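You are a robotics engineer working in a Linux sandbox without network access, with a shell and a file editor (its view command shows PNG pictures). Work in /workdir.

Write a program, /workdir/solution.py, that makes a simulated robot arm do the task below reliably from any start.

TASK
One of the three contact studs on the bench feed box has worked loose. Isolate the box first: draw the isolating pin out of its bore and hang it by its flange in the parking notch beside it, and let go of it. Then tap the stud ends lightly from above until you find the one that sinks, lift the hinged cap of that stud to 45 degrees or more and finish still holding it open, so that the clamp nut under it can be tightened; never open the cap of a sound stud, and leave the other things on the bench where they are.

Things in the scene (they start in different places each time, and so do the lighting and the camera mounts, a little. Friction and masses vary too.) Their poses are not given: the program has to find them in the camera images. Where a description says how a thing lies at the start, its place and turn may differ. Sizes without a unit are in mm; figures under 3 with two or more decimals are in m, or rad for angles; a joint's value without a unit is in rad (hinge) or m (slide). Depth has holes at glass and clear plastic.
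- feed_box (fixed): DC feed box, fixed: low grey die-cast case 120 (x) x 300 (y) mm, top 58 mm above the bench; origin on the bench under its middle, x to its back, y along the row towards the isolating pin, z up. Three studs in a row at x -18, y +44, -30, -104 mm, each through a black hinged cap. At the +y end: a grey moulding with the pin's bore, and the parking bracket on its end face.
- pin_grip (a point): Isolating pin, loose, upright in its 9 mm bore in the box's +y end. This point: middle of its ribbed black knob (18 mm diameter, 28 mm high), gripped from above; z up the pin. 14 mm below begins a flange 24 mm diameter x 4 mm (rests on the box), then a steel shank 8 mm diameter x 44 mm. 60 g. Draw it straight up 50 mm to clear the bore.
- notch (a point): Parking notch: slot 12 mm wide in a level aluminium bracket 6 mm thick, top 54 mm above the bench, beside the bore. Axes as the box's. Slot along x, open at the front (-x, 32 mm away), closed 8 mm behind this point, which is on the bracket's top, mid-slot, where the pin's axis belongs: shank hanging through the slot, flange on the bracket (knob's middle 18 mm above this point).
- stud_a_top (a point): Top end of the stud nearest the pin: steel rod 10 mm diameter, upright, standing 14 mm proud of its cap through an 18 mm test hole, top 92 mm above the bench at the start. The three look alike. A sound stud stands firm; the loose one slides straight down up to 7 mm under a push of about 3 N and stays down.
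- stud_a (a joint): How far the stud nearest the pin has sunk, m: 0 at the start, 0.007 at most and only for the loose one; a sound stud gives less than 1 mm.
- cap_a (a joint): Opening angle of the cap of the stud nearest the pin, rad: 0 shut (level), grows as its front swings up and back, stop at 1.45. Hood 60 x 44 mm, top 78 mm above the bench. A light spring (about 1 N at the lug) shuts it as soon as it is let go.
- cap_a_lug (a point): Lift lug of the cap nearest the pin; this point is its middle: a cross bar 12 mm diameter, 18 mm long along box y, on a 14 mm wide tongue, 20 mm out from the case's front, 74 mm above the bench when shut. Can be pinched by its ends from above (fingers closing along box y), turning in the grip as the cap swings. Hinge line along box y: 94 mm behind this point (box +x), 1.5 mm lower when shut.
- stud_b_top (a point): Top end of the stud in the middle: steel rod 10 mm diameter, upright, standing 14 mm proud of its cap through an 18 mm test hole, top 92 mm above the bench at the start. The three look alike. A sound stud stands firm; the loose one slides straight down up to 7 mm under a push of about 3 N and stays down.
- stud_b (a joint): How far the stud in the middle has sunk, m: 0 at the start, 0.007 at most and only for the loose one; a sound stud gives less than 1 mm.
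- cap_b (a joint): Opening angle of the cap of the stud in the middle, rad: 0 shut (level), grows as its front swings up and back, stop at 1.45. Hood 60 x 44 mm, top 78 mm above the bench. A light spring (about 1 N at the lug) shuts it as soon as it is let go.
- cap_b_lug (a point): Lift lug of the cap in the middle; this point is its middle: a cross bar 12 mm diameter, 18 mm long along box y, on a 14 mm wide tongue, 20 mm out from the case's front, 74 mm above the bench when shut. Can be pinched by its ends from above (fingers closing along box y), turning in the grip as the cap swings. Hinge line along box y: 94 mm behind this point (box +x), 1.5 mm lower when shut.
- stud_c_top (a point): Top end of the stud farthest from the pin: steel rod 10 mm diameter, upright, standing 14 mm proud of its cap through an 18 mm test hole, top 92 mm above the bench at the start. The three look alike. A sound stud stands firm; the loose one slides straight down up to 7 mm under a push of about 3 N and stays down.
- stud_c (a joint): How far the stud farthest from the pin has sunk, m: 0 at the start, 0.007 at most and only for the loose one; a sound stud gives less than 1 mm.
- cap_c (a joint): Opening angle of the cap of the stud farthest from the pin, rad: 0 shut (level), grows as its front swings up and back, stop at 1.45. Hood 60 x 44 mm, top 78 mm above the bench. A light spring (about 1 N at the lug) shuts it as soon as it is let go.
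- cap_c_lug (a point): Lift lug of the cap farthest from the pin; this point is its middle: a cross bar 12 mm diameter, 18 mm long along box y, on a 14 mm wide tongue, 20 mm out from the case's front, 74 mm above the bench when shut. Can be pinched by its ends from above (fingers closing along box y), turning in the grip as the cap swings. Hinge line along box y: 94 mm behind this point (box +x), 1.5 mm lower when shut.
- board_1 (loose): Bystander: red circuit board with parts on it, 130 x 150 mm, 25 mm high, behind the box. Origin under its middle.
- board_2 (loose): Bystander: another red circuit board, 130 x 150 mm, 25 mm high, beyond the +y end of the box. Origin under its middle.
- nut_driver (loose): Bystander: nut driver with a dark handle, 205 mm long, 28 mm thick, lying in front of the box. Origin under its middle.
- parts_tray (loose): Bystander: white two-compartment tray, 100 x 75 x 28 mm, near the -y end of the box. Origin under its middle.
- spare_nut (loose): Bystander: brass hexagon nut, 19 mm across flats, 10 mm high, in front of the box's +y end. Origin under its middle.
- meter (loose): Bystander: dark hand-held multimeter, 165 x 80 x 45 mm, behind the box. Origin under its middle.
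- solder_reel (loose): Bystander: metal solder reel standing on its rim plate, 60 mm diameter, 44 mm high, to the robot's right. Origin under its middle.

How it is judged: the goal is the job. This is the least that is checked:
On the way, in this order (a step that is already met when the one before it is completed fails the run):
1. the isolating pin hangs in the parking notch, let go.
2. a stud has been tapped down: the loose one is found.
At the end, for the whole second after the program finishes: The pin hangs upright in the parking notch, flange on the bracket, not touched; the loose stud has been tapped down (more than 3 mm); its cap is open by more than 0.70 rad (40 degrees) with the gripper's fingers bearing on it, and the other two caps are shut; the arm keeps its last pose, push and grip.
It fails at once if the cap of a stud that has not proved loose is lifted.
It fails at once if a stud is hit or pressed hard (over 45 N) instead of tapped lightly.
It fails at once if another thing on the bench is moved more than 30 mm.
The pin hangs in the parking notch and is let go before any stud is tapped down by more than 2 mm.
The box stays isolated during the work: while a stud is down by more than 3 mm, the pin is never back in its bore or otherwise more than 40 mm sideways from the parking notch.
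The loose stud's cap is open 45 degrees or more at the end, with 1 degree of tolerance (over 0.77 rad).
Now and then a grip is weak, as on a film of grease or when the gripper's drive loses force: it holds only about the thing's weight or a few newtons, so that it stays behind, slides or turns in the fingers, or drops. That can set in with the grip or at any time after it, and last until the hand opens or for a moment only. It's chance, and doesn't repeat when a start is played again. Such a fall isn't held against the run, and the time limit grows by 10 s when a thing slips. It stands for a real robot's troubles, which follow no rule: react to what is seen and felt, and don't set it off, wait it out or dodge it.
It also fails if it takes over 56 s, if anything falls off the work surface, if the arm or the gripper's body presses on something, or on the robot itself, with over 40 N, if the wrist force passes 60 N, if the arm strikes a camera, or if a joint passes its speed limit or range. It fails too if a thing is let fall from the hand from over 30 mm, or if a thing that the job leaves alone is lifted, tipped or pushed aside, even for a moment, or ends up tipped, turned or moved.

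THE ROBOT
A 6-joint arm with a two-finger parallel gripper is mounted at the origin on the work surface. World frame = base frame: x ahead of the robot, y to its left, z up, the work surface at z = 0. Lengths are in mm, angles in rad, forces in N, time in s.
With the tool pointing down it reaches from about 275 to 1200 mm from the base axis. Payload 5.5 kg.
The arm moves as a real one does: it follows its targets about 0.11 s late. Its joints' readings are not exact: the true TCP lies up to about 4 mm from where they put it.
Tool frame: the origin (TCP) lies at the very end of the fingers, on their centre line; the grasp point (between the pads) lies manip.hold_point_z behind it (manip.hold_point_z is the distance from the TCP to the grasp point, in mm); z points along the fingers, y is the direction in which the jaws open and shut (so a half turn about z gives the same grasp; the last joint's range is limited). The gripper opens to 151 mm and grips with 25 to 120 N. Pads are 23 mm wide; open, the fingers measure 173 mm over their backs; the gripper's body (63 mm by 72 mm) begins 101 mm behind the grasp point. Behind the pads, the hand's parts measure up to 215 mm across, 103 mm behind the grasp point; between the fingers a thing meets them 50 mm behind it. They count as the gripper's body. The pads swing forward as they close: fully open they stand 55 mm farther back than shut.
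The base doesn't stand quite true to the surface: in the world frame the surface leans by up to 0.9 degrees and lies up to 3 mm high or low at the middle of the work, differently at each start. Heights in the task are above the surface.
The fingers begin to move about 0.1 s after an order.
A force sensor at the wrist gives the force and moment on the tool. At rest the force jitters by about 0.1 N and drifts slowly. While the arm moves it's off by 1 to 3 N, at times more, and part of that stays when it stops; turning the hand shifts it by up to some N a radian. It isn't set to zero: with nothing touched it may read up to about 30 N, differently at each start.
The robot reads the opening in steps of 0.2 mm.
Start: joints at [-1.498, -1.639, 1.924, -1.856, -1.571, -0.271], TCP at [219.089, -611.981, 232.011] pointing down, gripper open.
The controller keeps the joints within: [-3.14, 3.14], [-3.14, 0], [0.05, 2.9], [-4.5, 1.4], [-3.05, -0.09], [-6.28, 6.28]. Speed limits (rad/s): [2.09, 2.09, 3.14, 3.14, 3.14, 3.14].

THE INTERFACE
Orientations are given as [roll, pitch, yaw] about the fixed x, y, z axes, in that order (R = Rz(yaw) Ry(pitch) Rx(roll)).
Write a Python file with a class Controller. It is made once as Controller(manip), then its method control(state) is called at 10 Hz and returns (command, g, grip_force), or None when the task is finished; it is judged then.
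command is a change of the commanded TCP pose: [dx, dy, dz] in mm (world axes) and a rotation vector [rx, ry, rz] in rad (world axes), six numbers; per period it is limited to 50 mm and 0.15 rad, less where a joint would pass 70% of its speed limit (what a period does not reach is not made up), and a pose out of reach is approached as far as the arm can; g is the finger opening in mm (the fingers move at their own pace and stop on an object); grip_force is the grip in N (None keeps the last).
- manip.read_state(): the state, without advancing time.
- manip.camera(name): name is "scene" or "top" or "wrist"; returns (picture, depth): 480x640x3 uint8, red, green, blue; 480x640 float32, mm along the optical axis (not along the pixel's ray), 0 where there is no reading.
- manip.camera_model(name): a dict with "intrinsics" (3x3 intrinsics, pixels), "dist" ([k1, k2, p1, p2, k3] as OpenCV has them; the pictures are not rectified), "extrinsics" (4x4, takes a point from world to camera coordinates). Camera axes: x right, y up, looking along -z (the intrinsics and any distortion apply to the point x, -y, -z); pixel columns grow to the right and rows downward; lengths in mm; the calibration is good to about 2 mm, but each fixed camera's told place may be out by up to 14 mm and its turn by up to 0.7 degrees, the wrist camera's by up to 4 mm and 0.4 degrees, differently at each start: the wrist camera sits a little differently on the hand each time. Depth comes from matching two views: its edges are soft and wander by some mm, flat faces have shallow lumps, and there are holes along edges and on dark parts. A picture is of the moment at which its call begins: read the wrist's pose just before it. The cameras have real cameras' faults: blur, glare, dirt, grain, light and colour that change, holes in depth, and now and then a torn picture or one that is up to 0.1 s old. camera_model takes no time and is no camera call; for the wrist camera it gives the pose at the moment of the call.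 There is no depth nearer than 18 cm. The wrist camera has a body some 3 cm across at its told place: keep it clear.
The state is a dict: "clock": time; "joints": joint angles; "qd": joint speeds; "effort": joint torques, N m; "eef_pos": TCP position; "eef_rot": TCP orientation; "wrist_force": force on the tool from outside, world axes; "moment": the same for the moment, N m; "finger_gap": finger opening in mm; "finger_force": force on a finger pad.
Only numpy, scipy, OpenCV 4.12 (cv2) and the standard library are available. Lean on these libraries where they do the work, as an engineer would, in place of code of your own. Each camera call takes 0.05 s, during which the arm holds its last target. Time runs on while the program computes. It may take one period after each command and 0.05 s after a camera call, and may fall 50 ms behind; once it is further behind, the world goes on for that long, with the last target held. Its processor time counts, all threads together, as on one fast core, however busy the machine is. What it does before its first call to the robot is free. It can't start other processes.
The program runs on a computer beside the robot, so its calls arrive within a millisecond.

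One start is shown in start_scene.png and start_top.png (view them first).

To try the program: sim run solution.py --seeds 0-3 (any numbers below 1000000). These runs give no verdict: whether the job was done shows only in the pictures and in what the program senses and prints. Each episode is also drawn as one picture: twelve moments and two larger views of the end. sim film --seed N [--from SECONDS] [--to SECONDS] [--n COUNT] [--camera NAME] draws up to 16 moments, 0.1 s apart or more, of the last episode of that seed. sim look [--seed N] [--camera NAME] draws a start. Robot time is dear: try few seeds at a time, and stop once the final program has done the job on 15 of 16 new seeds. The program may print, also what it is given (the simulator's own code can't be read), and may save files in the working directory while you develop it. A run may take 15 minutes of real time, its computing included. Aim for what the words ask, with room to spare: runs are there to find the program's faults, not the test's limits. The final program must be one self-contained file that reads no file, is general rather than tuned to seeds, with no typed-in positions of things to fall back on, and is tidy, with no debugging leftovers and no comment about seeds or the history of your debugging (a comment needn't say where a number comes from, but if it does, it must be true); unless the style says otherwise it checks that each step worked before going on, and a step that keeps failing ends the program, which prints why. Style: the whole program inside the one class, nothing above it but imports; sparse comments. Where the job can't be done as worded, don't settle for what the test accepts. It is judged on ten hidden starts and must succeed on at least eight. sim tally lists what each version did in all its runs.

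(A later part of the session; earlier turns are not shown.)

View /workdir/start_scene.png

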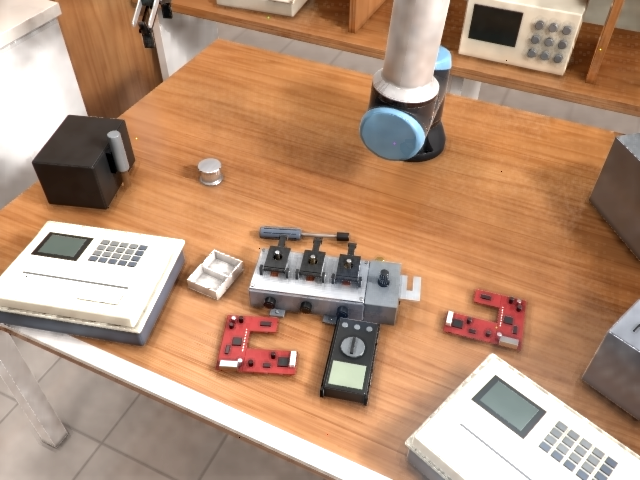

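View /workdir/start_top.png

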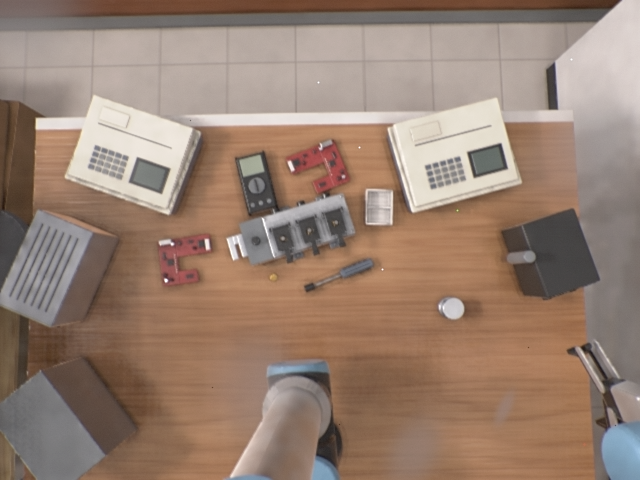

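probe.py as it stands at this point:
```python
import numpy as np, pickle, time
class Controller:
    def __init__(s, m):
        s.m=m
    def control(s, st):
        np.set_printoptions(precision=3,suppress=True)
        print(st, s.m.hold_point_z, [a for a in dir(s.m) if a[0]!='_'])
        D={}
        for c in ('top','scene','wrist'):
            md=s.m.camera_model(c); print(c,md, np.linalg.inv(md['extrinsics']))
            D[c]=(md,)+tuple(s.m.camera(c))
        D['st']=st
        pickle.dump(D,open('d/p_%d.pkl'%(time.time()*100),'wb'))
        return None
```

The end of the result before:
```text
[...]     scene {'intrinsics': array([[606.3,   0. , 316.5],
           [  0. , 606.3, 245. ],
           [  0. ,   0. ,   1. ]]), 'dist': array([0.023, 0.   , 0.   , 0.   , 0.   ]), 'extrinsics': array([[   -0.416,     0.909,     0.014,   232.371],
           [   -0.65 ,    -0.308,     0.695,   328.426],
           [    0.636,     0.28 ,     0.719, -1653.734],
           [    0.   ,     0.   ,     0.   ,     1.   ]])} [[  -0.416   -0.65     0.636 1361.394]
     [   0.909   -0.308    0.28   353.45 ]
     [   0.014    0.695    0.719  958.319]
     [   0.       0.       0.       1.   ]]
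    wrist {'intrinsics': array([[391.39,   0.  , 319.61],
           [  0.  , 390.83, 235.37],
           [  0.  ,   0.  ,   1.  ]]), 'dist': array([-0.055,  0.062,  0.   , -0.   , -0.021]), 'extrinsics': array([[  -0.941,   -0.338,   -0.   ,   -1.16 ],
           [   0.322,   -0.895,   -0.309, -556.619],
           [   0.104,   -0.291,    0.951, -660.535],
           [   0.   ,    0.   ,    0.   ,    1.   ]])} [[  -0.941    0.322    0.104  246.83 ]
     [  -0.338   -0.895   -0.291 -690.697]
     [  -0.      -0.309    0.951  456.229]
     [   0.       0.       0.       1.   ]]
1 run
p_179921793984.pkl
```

```bash
cd /workdir; cat > u.py <<'E'
import numpy as np, cv2, pickle, glob
np.set_printoptions(precision=2,suppress=True,linewidth=160)
def cloud(md,dep):
    v,u=np.mgrid[0:480,0:640]
    n=cv2.undistortPoints(np.stack([u,v],-1).reshape(-1,1,2).astype(np.float32),md['intrinsics'],md['dist']).reshape(480,640,2)
    P=np.stack([n[...,0]*dep,-n[...,1]*dep,-dep],-1)
    T=np.linalg.inv(md['extrinsics'])
    return P@T[:3,:3].T+T[:3,3]
def col(z,lo,hi,ok=None):
    c=cv2.applyColorMap(np.clip((np.nan_to_num(z)-lo)/(hi-lo)*255,0,255).astype(np.uint8),cv2.COLORMAP_TURBO)
    if ok is not None: c[~ok]=0
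    return c
E
python3 -c "
from u import *
D=pickle.load(open(glob.glob('d/p_*')[0],'rb'))
r=[]
for c in ('top','scene','wrist'):
    md,im,dep=D[c]; P=cloud(md,dep)
    r.append(np.vstack([im[...,::-1],col(P[...,2],-20,120 if c!='wrist' else 400,dep>0)]))
cv2.imwrite('m.png',np.hstack(r))"
```

View /workdir/m.png

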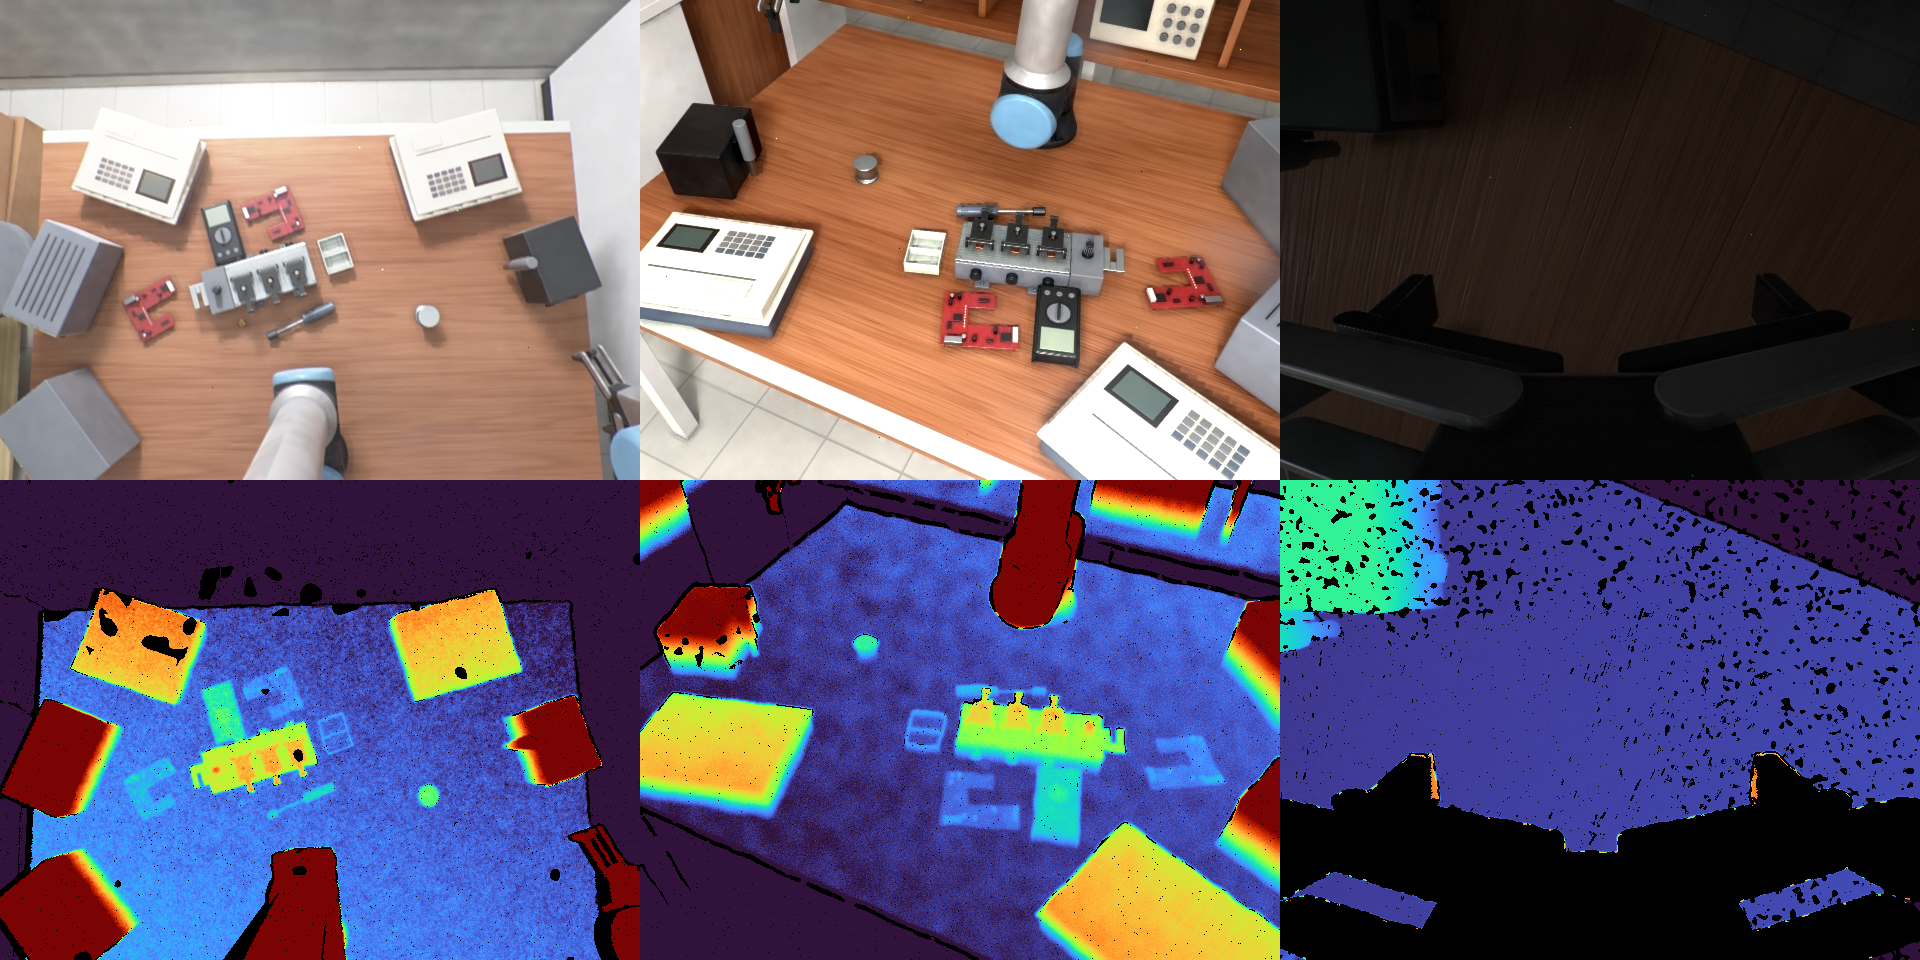

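```bash
cd /workdir; cat > probe.py <<'E'
import numpy as np, pickle, time, cv2
from scipy.spatial.transform import Rotation as Rot
class Controller:
    def __init__(s, m):
        s.m=m; s.gen=s.run(); s.g=151; s.D=[]
    def control(s, st):
        s.st=st
        return next(s.gen,None)
    def cloud(s,name):
        st=s.m.read_state(); md=s.m.camera_model(name); im,dep=s.m.camera(name)
        s.D.append((name,st,md,im,dep))
        if name!='top': return
        v,u=np.mgrid[0:480:2,0:640:2]; dep=dep[::2,::2]
        n=cv2.undistortPoints(np.stack([u,v],-1).reshape(-1,1,2).astype(np.float32),md['intrinsics'],md['dist']).reshape(240,320,2)
        P=np.stack([n[...,0]*dep,-n[...,1]*dep,-dep],-1)[dep>0]
        T=np.linalg.inv(md['extrinsics'])
        return P@T[:3,:3].T+T[:3,3]
    def move(s,p,yaw,T):
        p0=s.p.copy(); y0=s.yaw; n=int(T*10)
        for i in range(1,n+1):
            a=i/n; a=a*a*(3-2*a)
            q=p0+(np.array(p)-p0)*a; y=y0+(yaw-y0)*a
            c=np.r_[q-s.p,0,0,y-s.yaw]; s.p=q; s.yaw=y
            yield c,s.g,25
        for i in range(5): yield np.zeros(6),s.g,25
        print(s.st['clock'],s.p-s.st['eef_pos'],s.yaw,s.st['eef_rot'],s.st['wrist_force'],s.st['finger_gap'])
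    def run(s):
        np.set_printoptions(precision=3,suppress=True)
        s.p=s.st['eef_pos'].copy(); s.yaw=s.st['eef_rot'][2]
        P=s.cloud('top'); s.cloud('scene')
        P=P[(P[:,0]>300)&(P[:,0]<900)&(abs(P[:,1])<400)]
        A=np.c_[P[:,:2],np.ones(len(P))]; k=abs(P[:,2])<25
        for t in (10,6,6):
            c=np.linalg.lstsq(A[k],P[k,2],rcond=None)[0]; h=P[:,2]-A@c; k=abs(h)<t
        Q=P[(h>50)&(h<85),:2]
        G=np.zeros((100,134),np.uint8); ij=((Q-[300,-400])/6).astype(int); G[ij[:,0],ij[:,1]]=1
        G=cv2.morphologyEx(cv2.morphologyEx(G,cv2.MORPH_CLOSE,np.ones((3,3))),cv2.MORPH_OPEN,np.ones((9,9)))
        best=None
        for ct in cv2.findContours(G,cv2.RETR_EXTERNAL,cv2.CHAIN_APPROX_NONE)[0]:
            q=ct[:,0,::-1]*6.+[303,-397]; (c,wh,a)=cv2.minAreaRect(q.astype(np.float32))
            e=abs(max(wh)-300)+abs(min(wh)-120)
            if best is None or e<best[0]: best=(e,c,(a+45)%90-45)
        print(best); c=np.array(best[1]); yaw=np.radians(best[2])
        R=Rot.from_euler('z',yaw).as_matrix()
        W=lambda *p: np.r_[c,0]+R@np.array(p)
        s.g=60
        yield from s.move(W(0,30,220),yaw,2.5); s.cloud('wrist'); s.cloud('wrist')
        s.g=0
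        yield from s.move(W(-20,30,160),yaw,1); s.cloud('wrist')
        yield from s.move(W(-30,130,125),yaw,1); s.cloud('wrist')
        s.g=40
        yield from s.move(W(-30,130,125),yaw,.2); s.cloud('wrist')
        yield from s.move(W(-70,-30,125),yaw,1); s.cloud('wrist')
        pickle.dump(s.D,open('d/q_%d.pkl'%(time.time()*100),'wb'))
E
sim run probe.py --seeds 1-2; python3 -c "
from u import *
for j,f in enumerate(sorted(glob.glob('d/q_*'))):
  D=pickle.load(open(f,'rb'))
  r=[]
  for n,st,md,im,dep in D[2:3]+D[4:]:
    P=cloud(md,dep)
    r.append(np.vstack([im[...,::-1],col(P[...,2],30,140,dep>0)]))
  cv2.imwrite(f'm{j}.png',np.vstack([np.hstack(r[:3]),np.hstack(r[2:])]))"
```

View /workdir/m0.png

View /workdir/m1.png

```text
seed 1: ran (9.9 s)
  peaks (forces smoothed over 0.04 s; joint_speed as a share of its limit): {'wrist_N': 1.49, 'joint_speed': 0.62}
  printed:
    (34.2161865234375, (478.044921875, 176.47190856933594), 12.994616508483887)
    3.1 [ 0.982  3.159 -0.076] 0.22679884310705356 [-3.142 -0.     0.227] [ 0.89  -1.167 -1.777] 59.989
    4.7 [ 0.999  3.149 -0.023] 0.22679884310705348 [-3.142  0.     0.227] [ 0.838 -1.25  -1.875] 0.0
    6.25 [ 1.006  3.179 -0.037] 0.22679884310705348 [3.142 0.    0.227] [ 1.072 -1.16  -1.747] 0.0
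    7.0 [ 0.993  3.162 -0.049] 0.22679884310705348 [3.142 0.    0.227] [ 1.022 -1.212 -1.838] 39.913000000000004
    8.55 [ 0.983  3.152 -0.062] 0.22679884310705348 [ 3.142 -0.     0.227] [ 1.272 -1.006 -1.706] 39.913000000000004
seed 2: ran (9.9 s)
  peaks (forces smoothed over 0.04 s; joint_speed as a share of its limit): {'wrist_N': 1.4, 'joint_speed': 0.39}
  printed:
    (22.43798828125, (540.0, -34.00001525878906), -11.309928894042969)
    3.1 [ 0.013  0.018 -0.027] -0.19739549736749074 [ 3.142 -0.    -0.197] [-0.246 -0.859 -6.315] 59.989
    4.7 [ 0.008  0.028 -0.013] -0.1973954973674907 [ 3.142 -0.    -0.197] [ 0.064 -0.788 -5.883] -0.0
    6.25 [ 0.032  0.021 -0.001] -0.1973954973674907 [ 3.142  0.    -0.197] [-0.225 -1.011 -6.287] 0.0
    7.0 [ 0.029  0.037 -0.036] -0.1973954973674907 [ 3.142 -0.    -0.197] [-0.237 -0.747 -6.214] 39.913000000000004
    8.55 [ 0.028  0.011 -0.013] -0.1973954973674907 [ 3.142  0.    -0.197] [-0.186 -0.766 -6.371] 39.913000000000004
seed 1 drawn, picture: /workdir/pics/film_3_1.png
seed 2 drawn, picture: /workdir/pics/film_3_2.png
2 run
```

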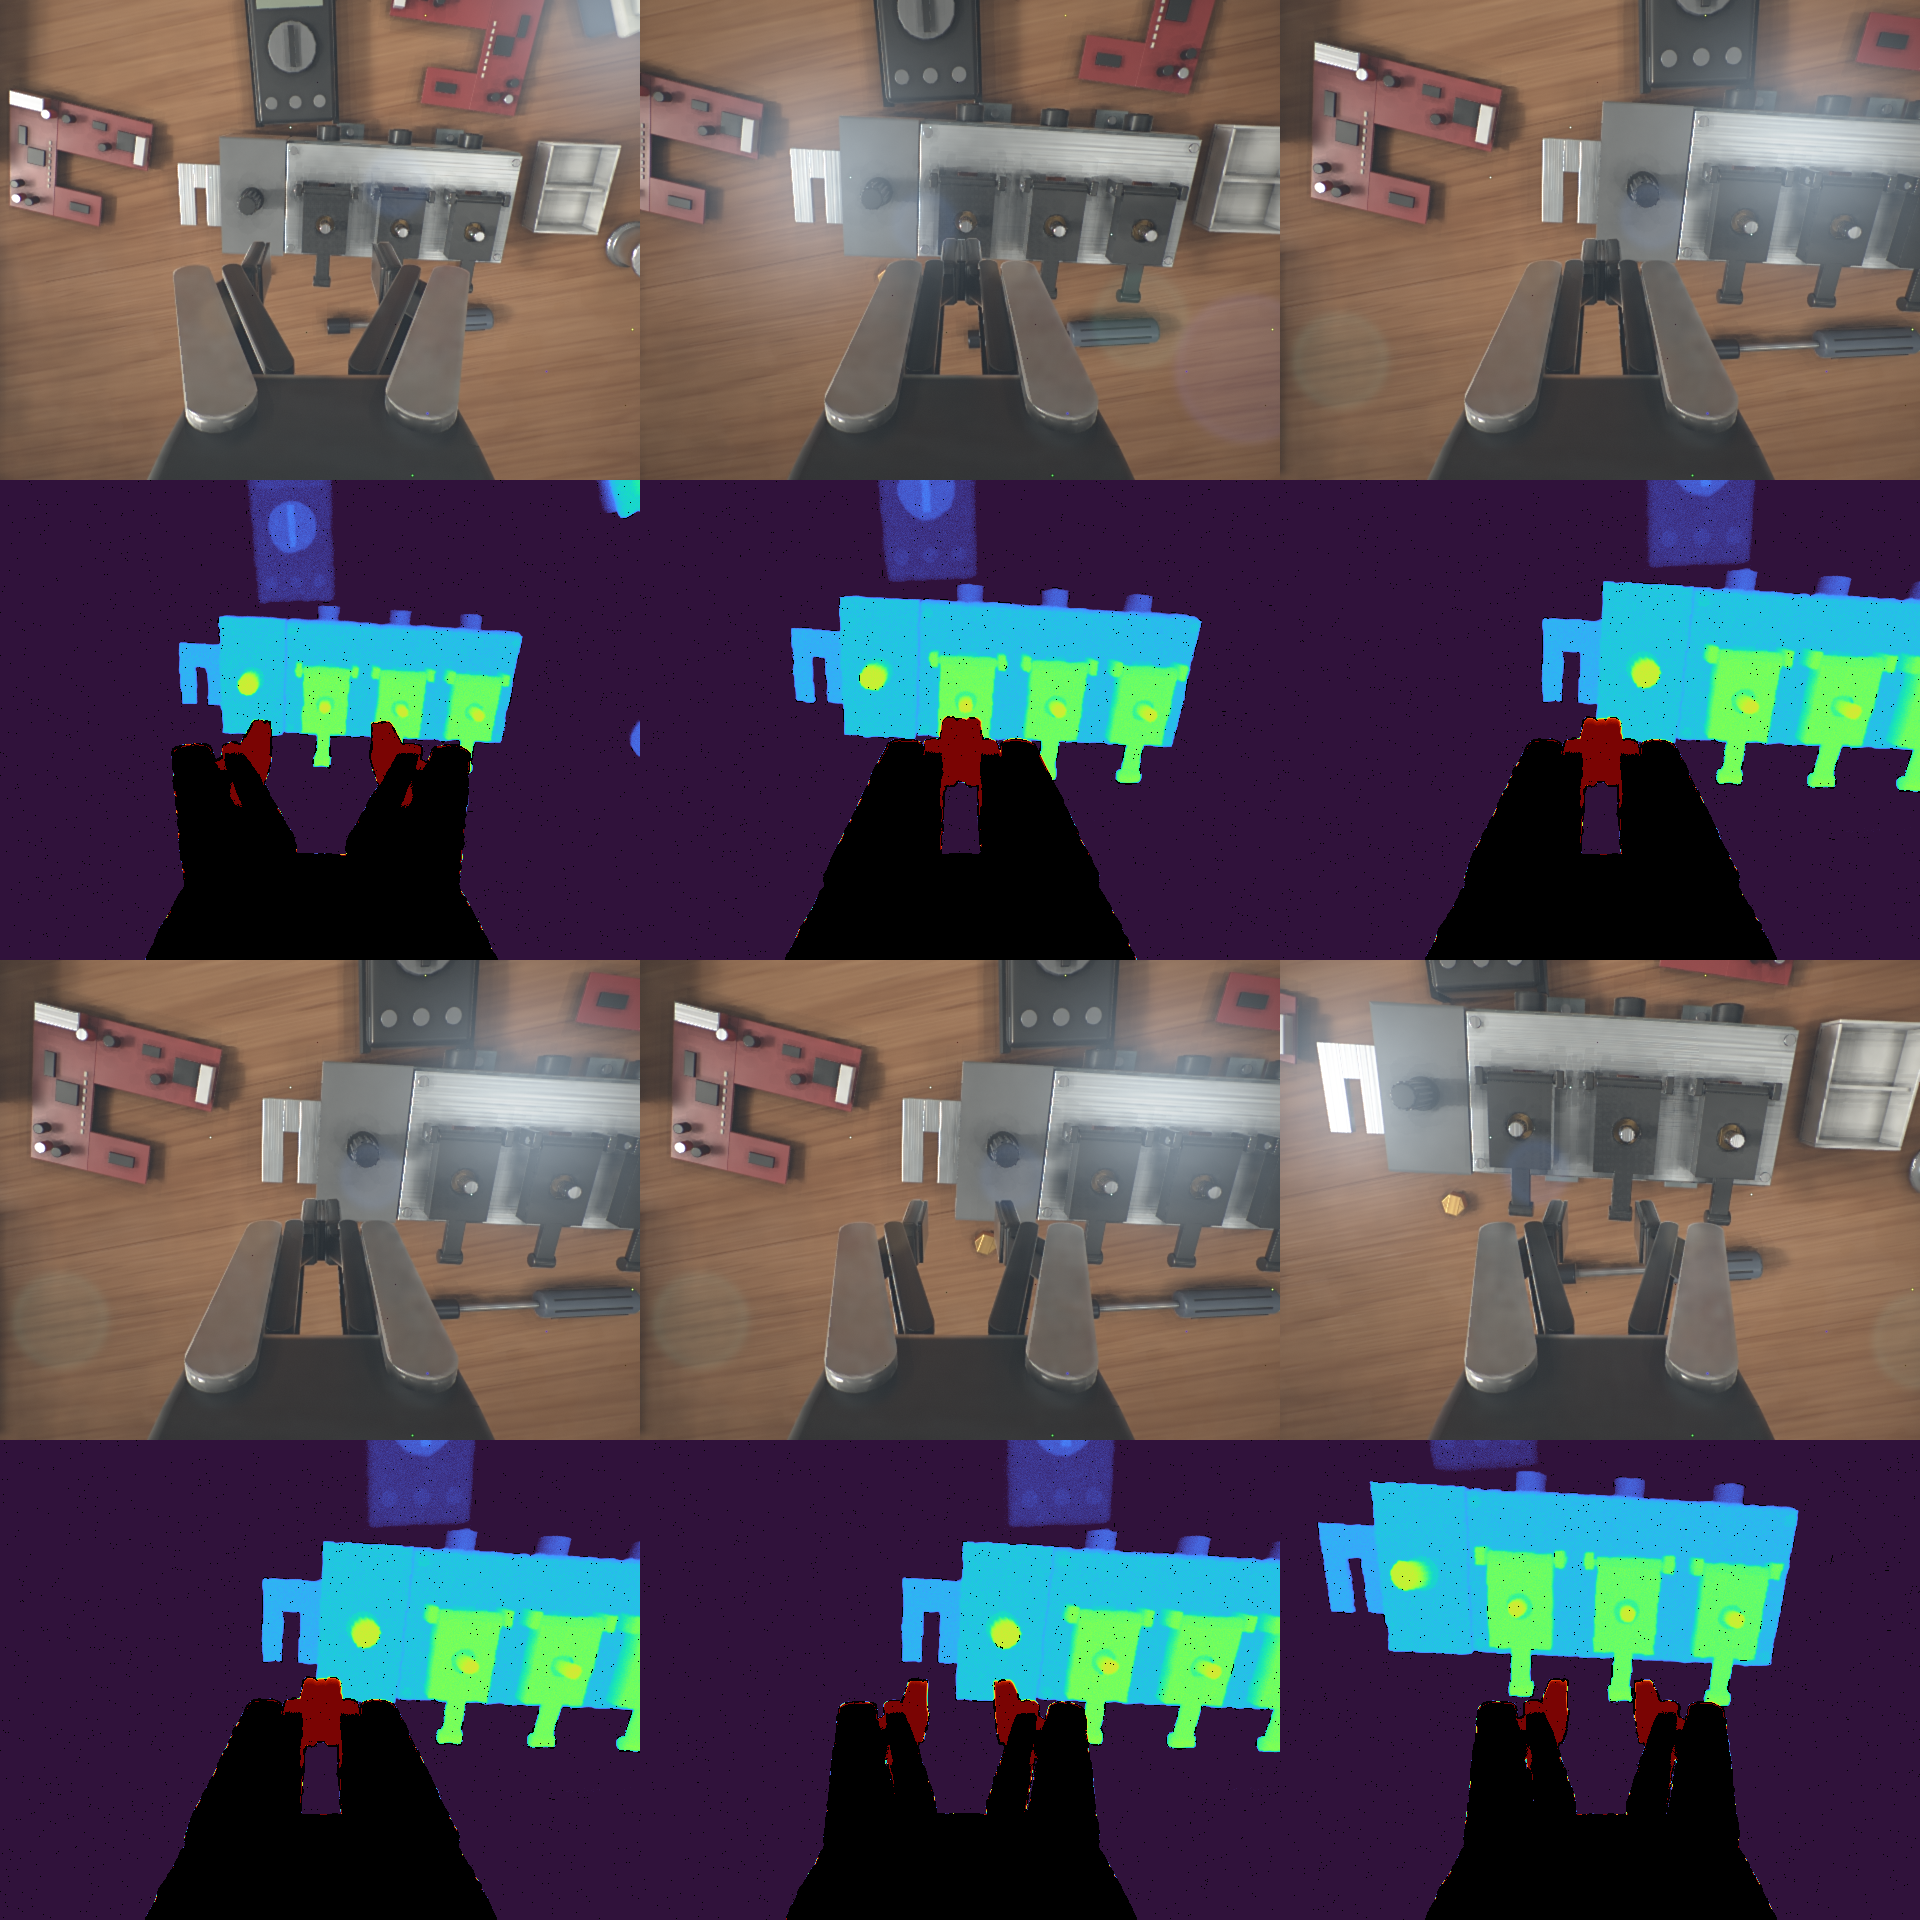

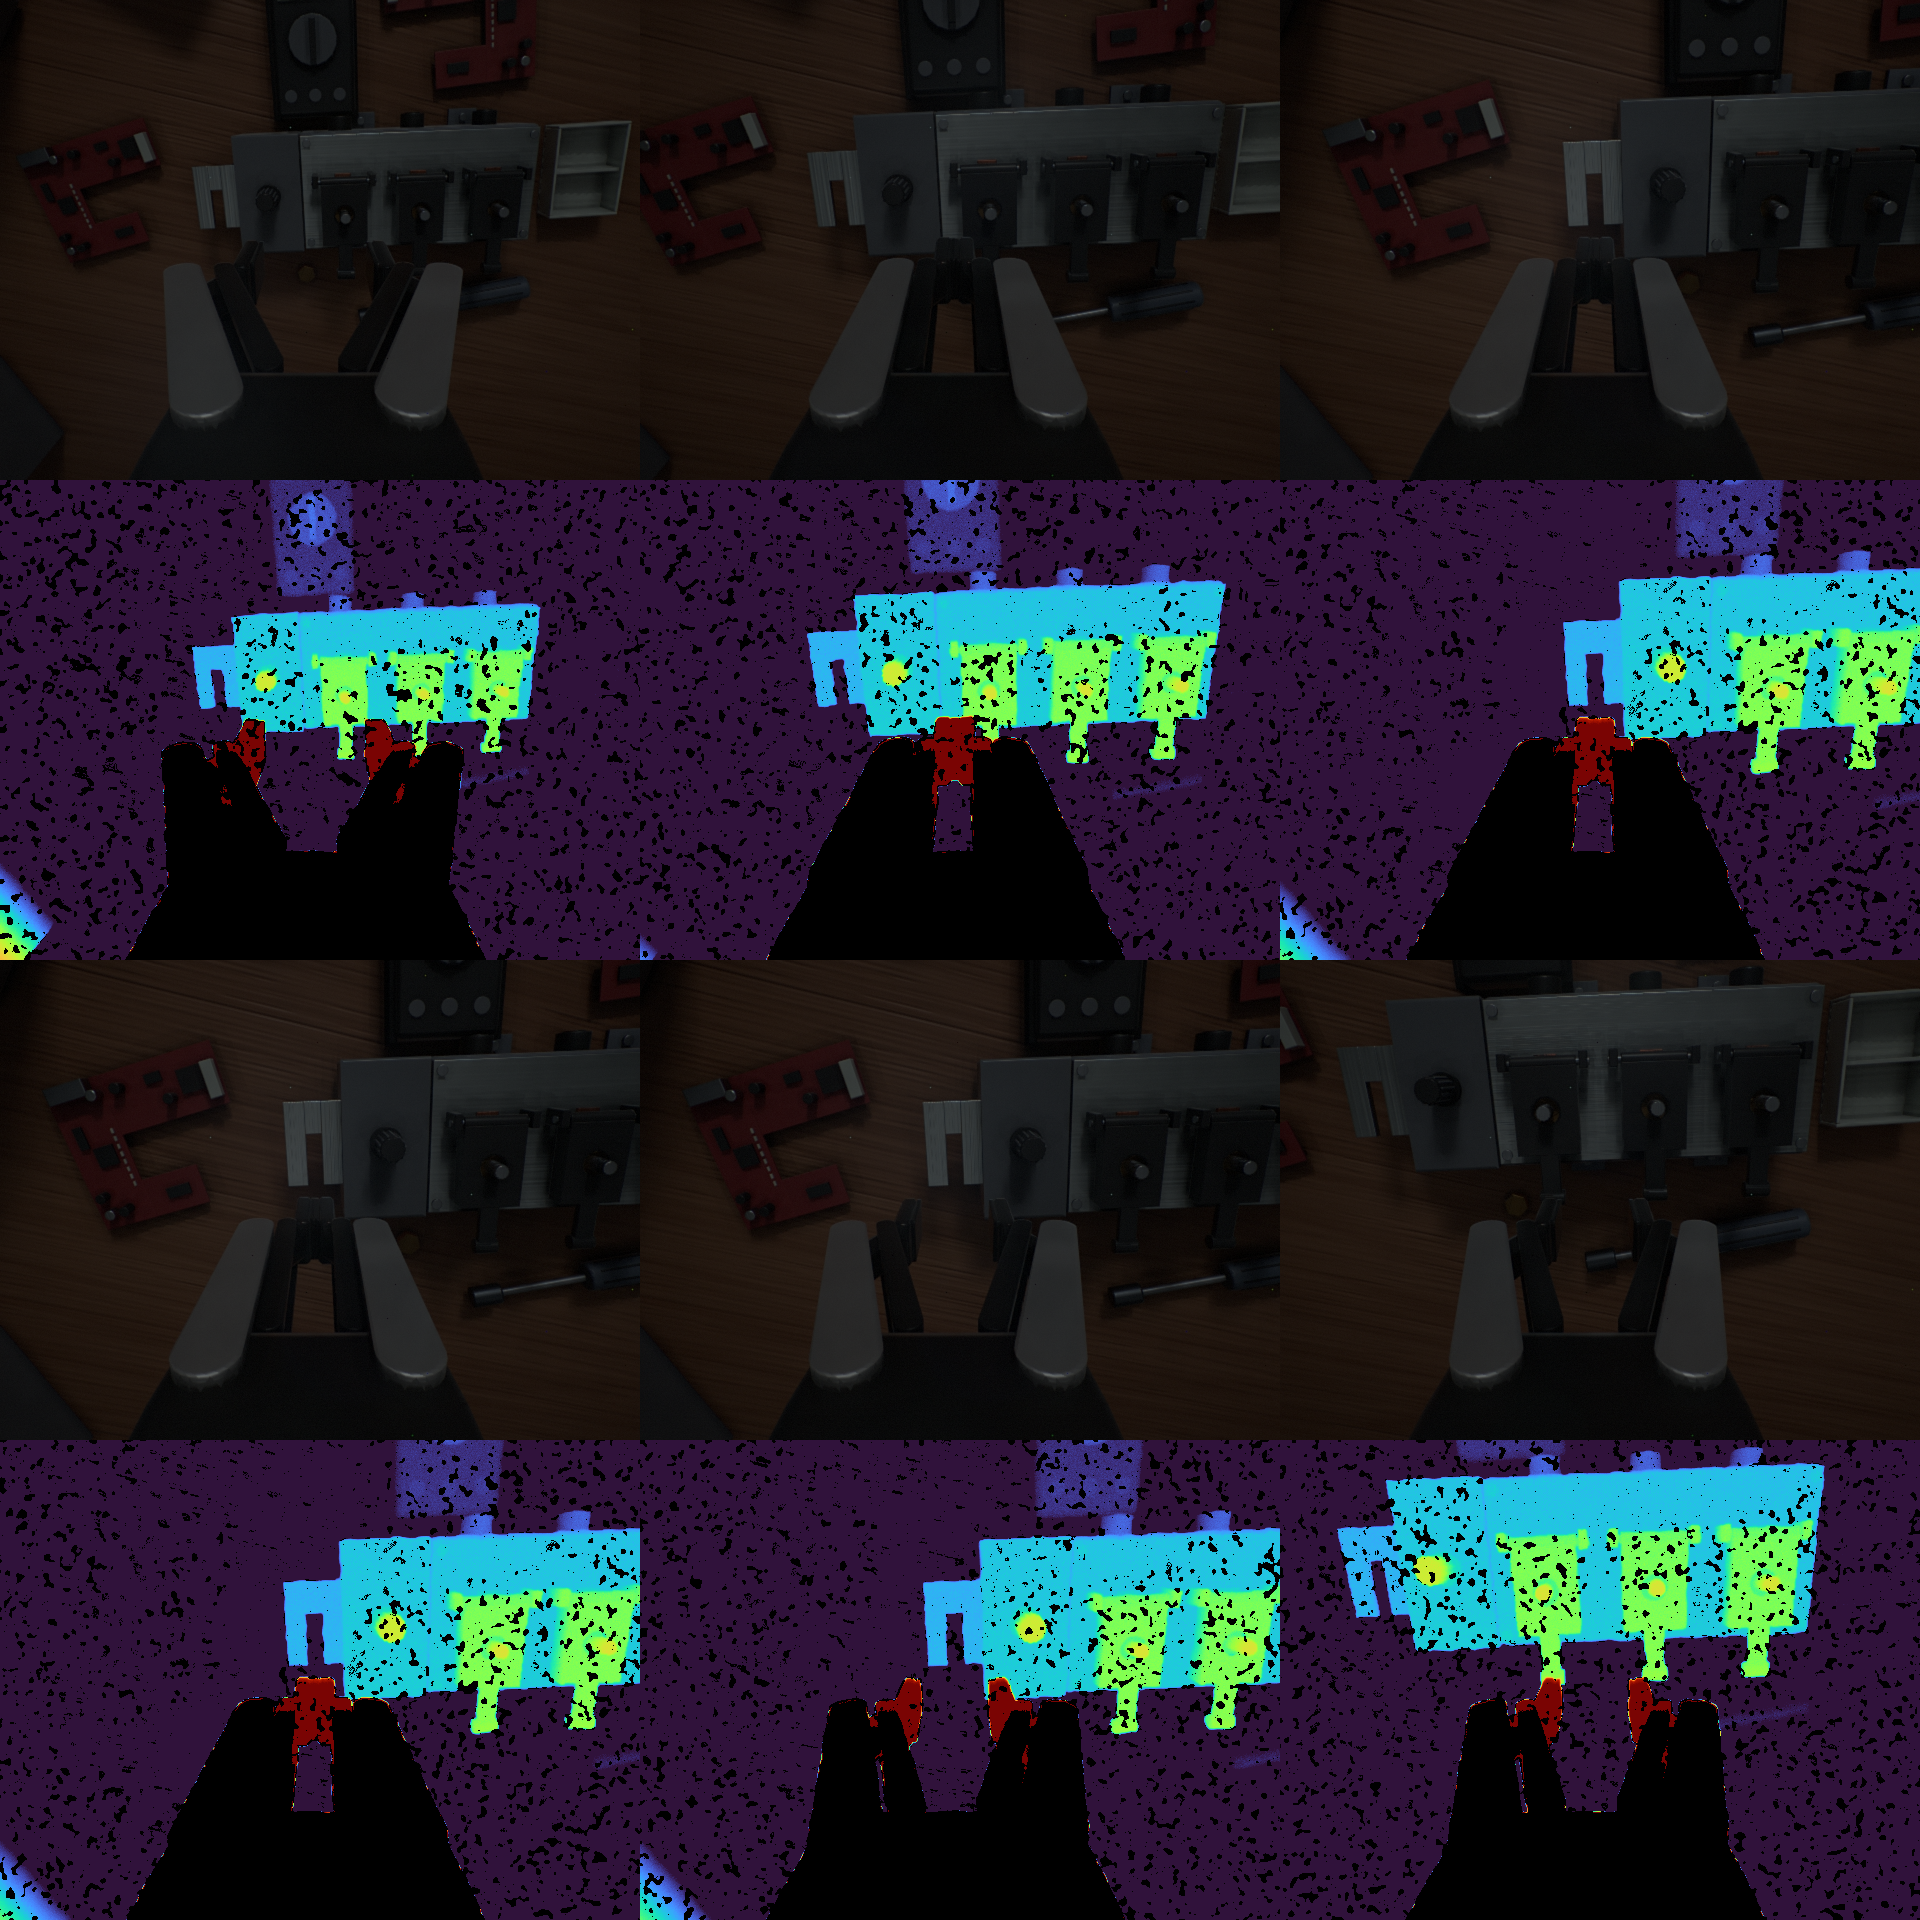

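```bash
cd /workdir; cat > a.py <<'E'
from u import *
from scipy.spatial.transform import Rotation as Rot
from scipy import ndimage as ni
out=[];fo=[]
for j,f in enumerate(sorted(glob.glob('d/q_*'))):
  D=pickle.load(open(f,'rb'))
  row=[]
  for n,st,md,im,dep in [D[4],D[5],D[7]]:
    P=cloud(md,dep); ok=dep>0
    Rt=Rot.from_euler('xyz',st['eef_rot']).as_matrix()
    F=(P[ok]-st['eef_pos'])@Rt
    k=(F[:,2]<12)&(abs(F[:,1])<45)&(abs(F[:,0])<40)
    F=F[k]
    img=np.zeros((500,900,3),np.uint8)
    for x,y,z in F:
        cv2.circle(img,(int(300+y*6),int(400+z*6)),1,tuple(int(v) for v in col(np.array([[x]]),-15,20)[0,0]),-1)
        cv2.circle(img,(int(720+x*6),int(400+z*6)),1,(255,255,255),-1)
    for a in (300,720): cv2.line(img,(a,0),(a,500),(0,0,255))
    cv2.line(img,(0,400),(900,400),(0,0,255))
    row.append(img)
  fo.append(np.vstack(row))
  n,st,md,im,dep=D[4]
  Q=cloud(md,dep)[dep>0]
  A=np.c_[Q[:,:2]-st['eef_pos'][:2],np.ones(len(Q))]; k=abs(Q[:,2])<15
  for t in (5,2,2):
      c=np.linalg.lstsq(A[k],Q[k,2],rcond=None)[0]; h=Q[:,2]-A@c; k=abs(h)<t
  print(c*[57,57,1],h[k].std())
  T=Q[(abs(h-58)<2)]
  T=T[np.hypot(*(T[:,:2]-np.median(T[:,:2],0)).T)<200]
  r=cv2.minAreaRect(T[:,:2].astype(np.float32)); print(r, np.median(h[abs(h-58)<4]))
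  yaw=np.radians((r[2]+45)%90-45); R=Rot.from_euler('z',yaw).as_matrix()
  H=np.zeros((800,1600))
  for n,st2,md,im,dep in D[4:]:
      Q=cloud(md,dep)[dep>0]; h=Q[:,2]-np.c_[Q[:,:2]-st['eef_pos'][:2],np.ones(len(Q))]@c
      B=(Q-np.r_[r[0],0])@R; k=(h<100)&(abs(B[:,0])<99)&(B[:,1]<220)&(B[:,1]>-179)
      np.maximum.at(H,((400-B[k,0]*4).astype(int),(880-B[k,1]*4).astype(int)),h[k])
  im=col(ni.maximum_filter(H,2),40,100)
  for y in range(-160,221,20): cv2.line(im,(880-y*4,0),(880-y*4,800),(90,90,90)); cv2.putText(im,str(y),(880-y*4,12),0,.4,(255,255,255))
  for x in range(-80,81,20): cv2.line(im,(0,400-x*4),(1600,400-x*4),(90,90,90)); cv2.putText(im,str(x),(0,400-x*4),0,.4,(255,255,255))
  out.append(im)
cv2.imwrite('m0.png',np.vstack(out)); cv2.imwrite('m1.png',np.hstack(fo))
E
python3 a.py
```

View /workdir/m0.png

View /workdir/m1.png

```text
[-0.07  0.32  1.4 ] 0.758755099398483
((496.76031494140625, -24.210250854492188), (332.0834655761719, 190.79164123535156), 75.25798034667969) 57.68709740274522
[-0.97 -0.13  2.84] 0.7611352973919583
((462.177978515625, 151.9119415283203), (166.08209228515625, 337.369873046875), 15.070314407348633) 57.8775518418611
```

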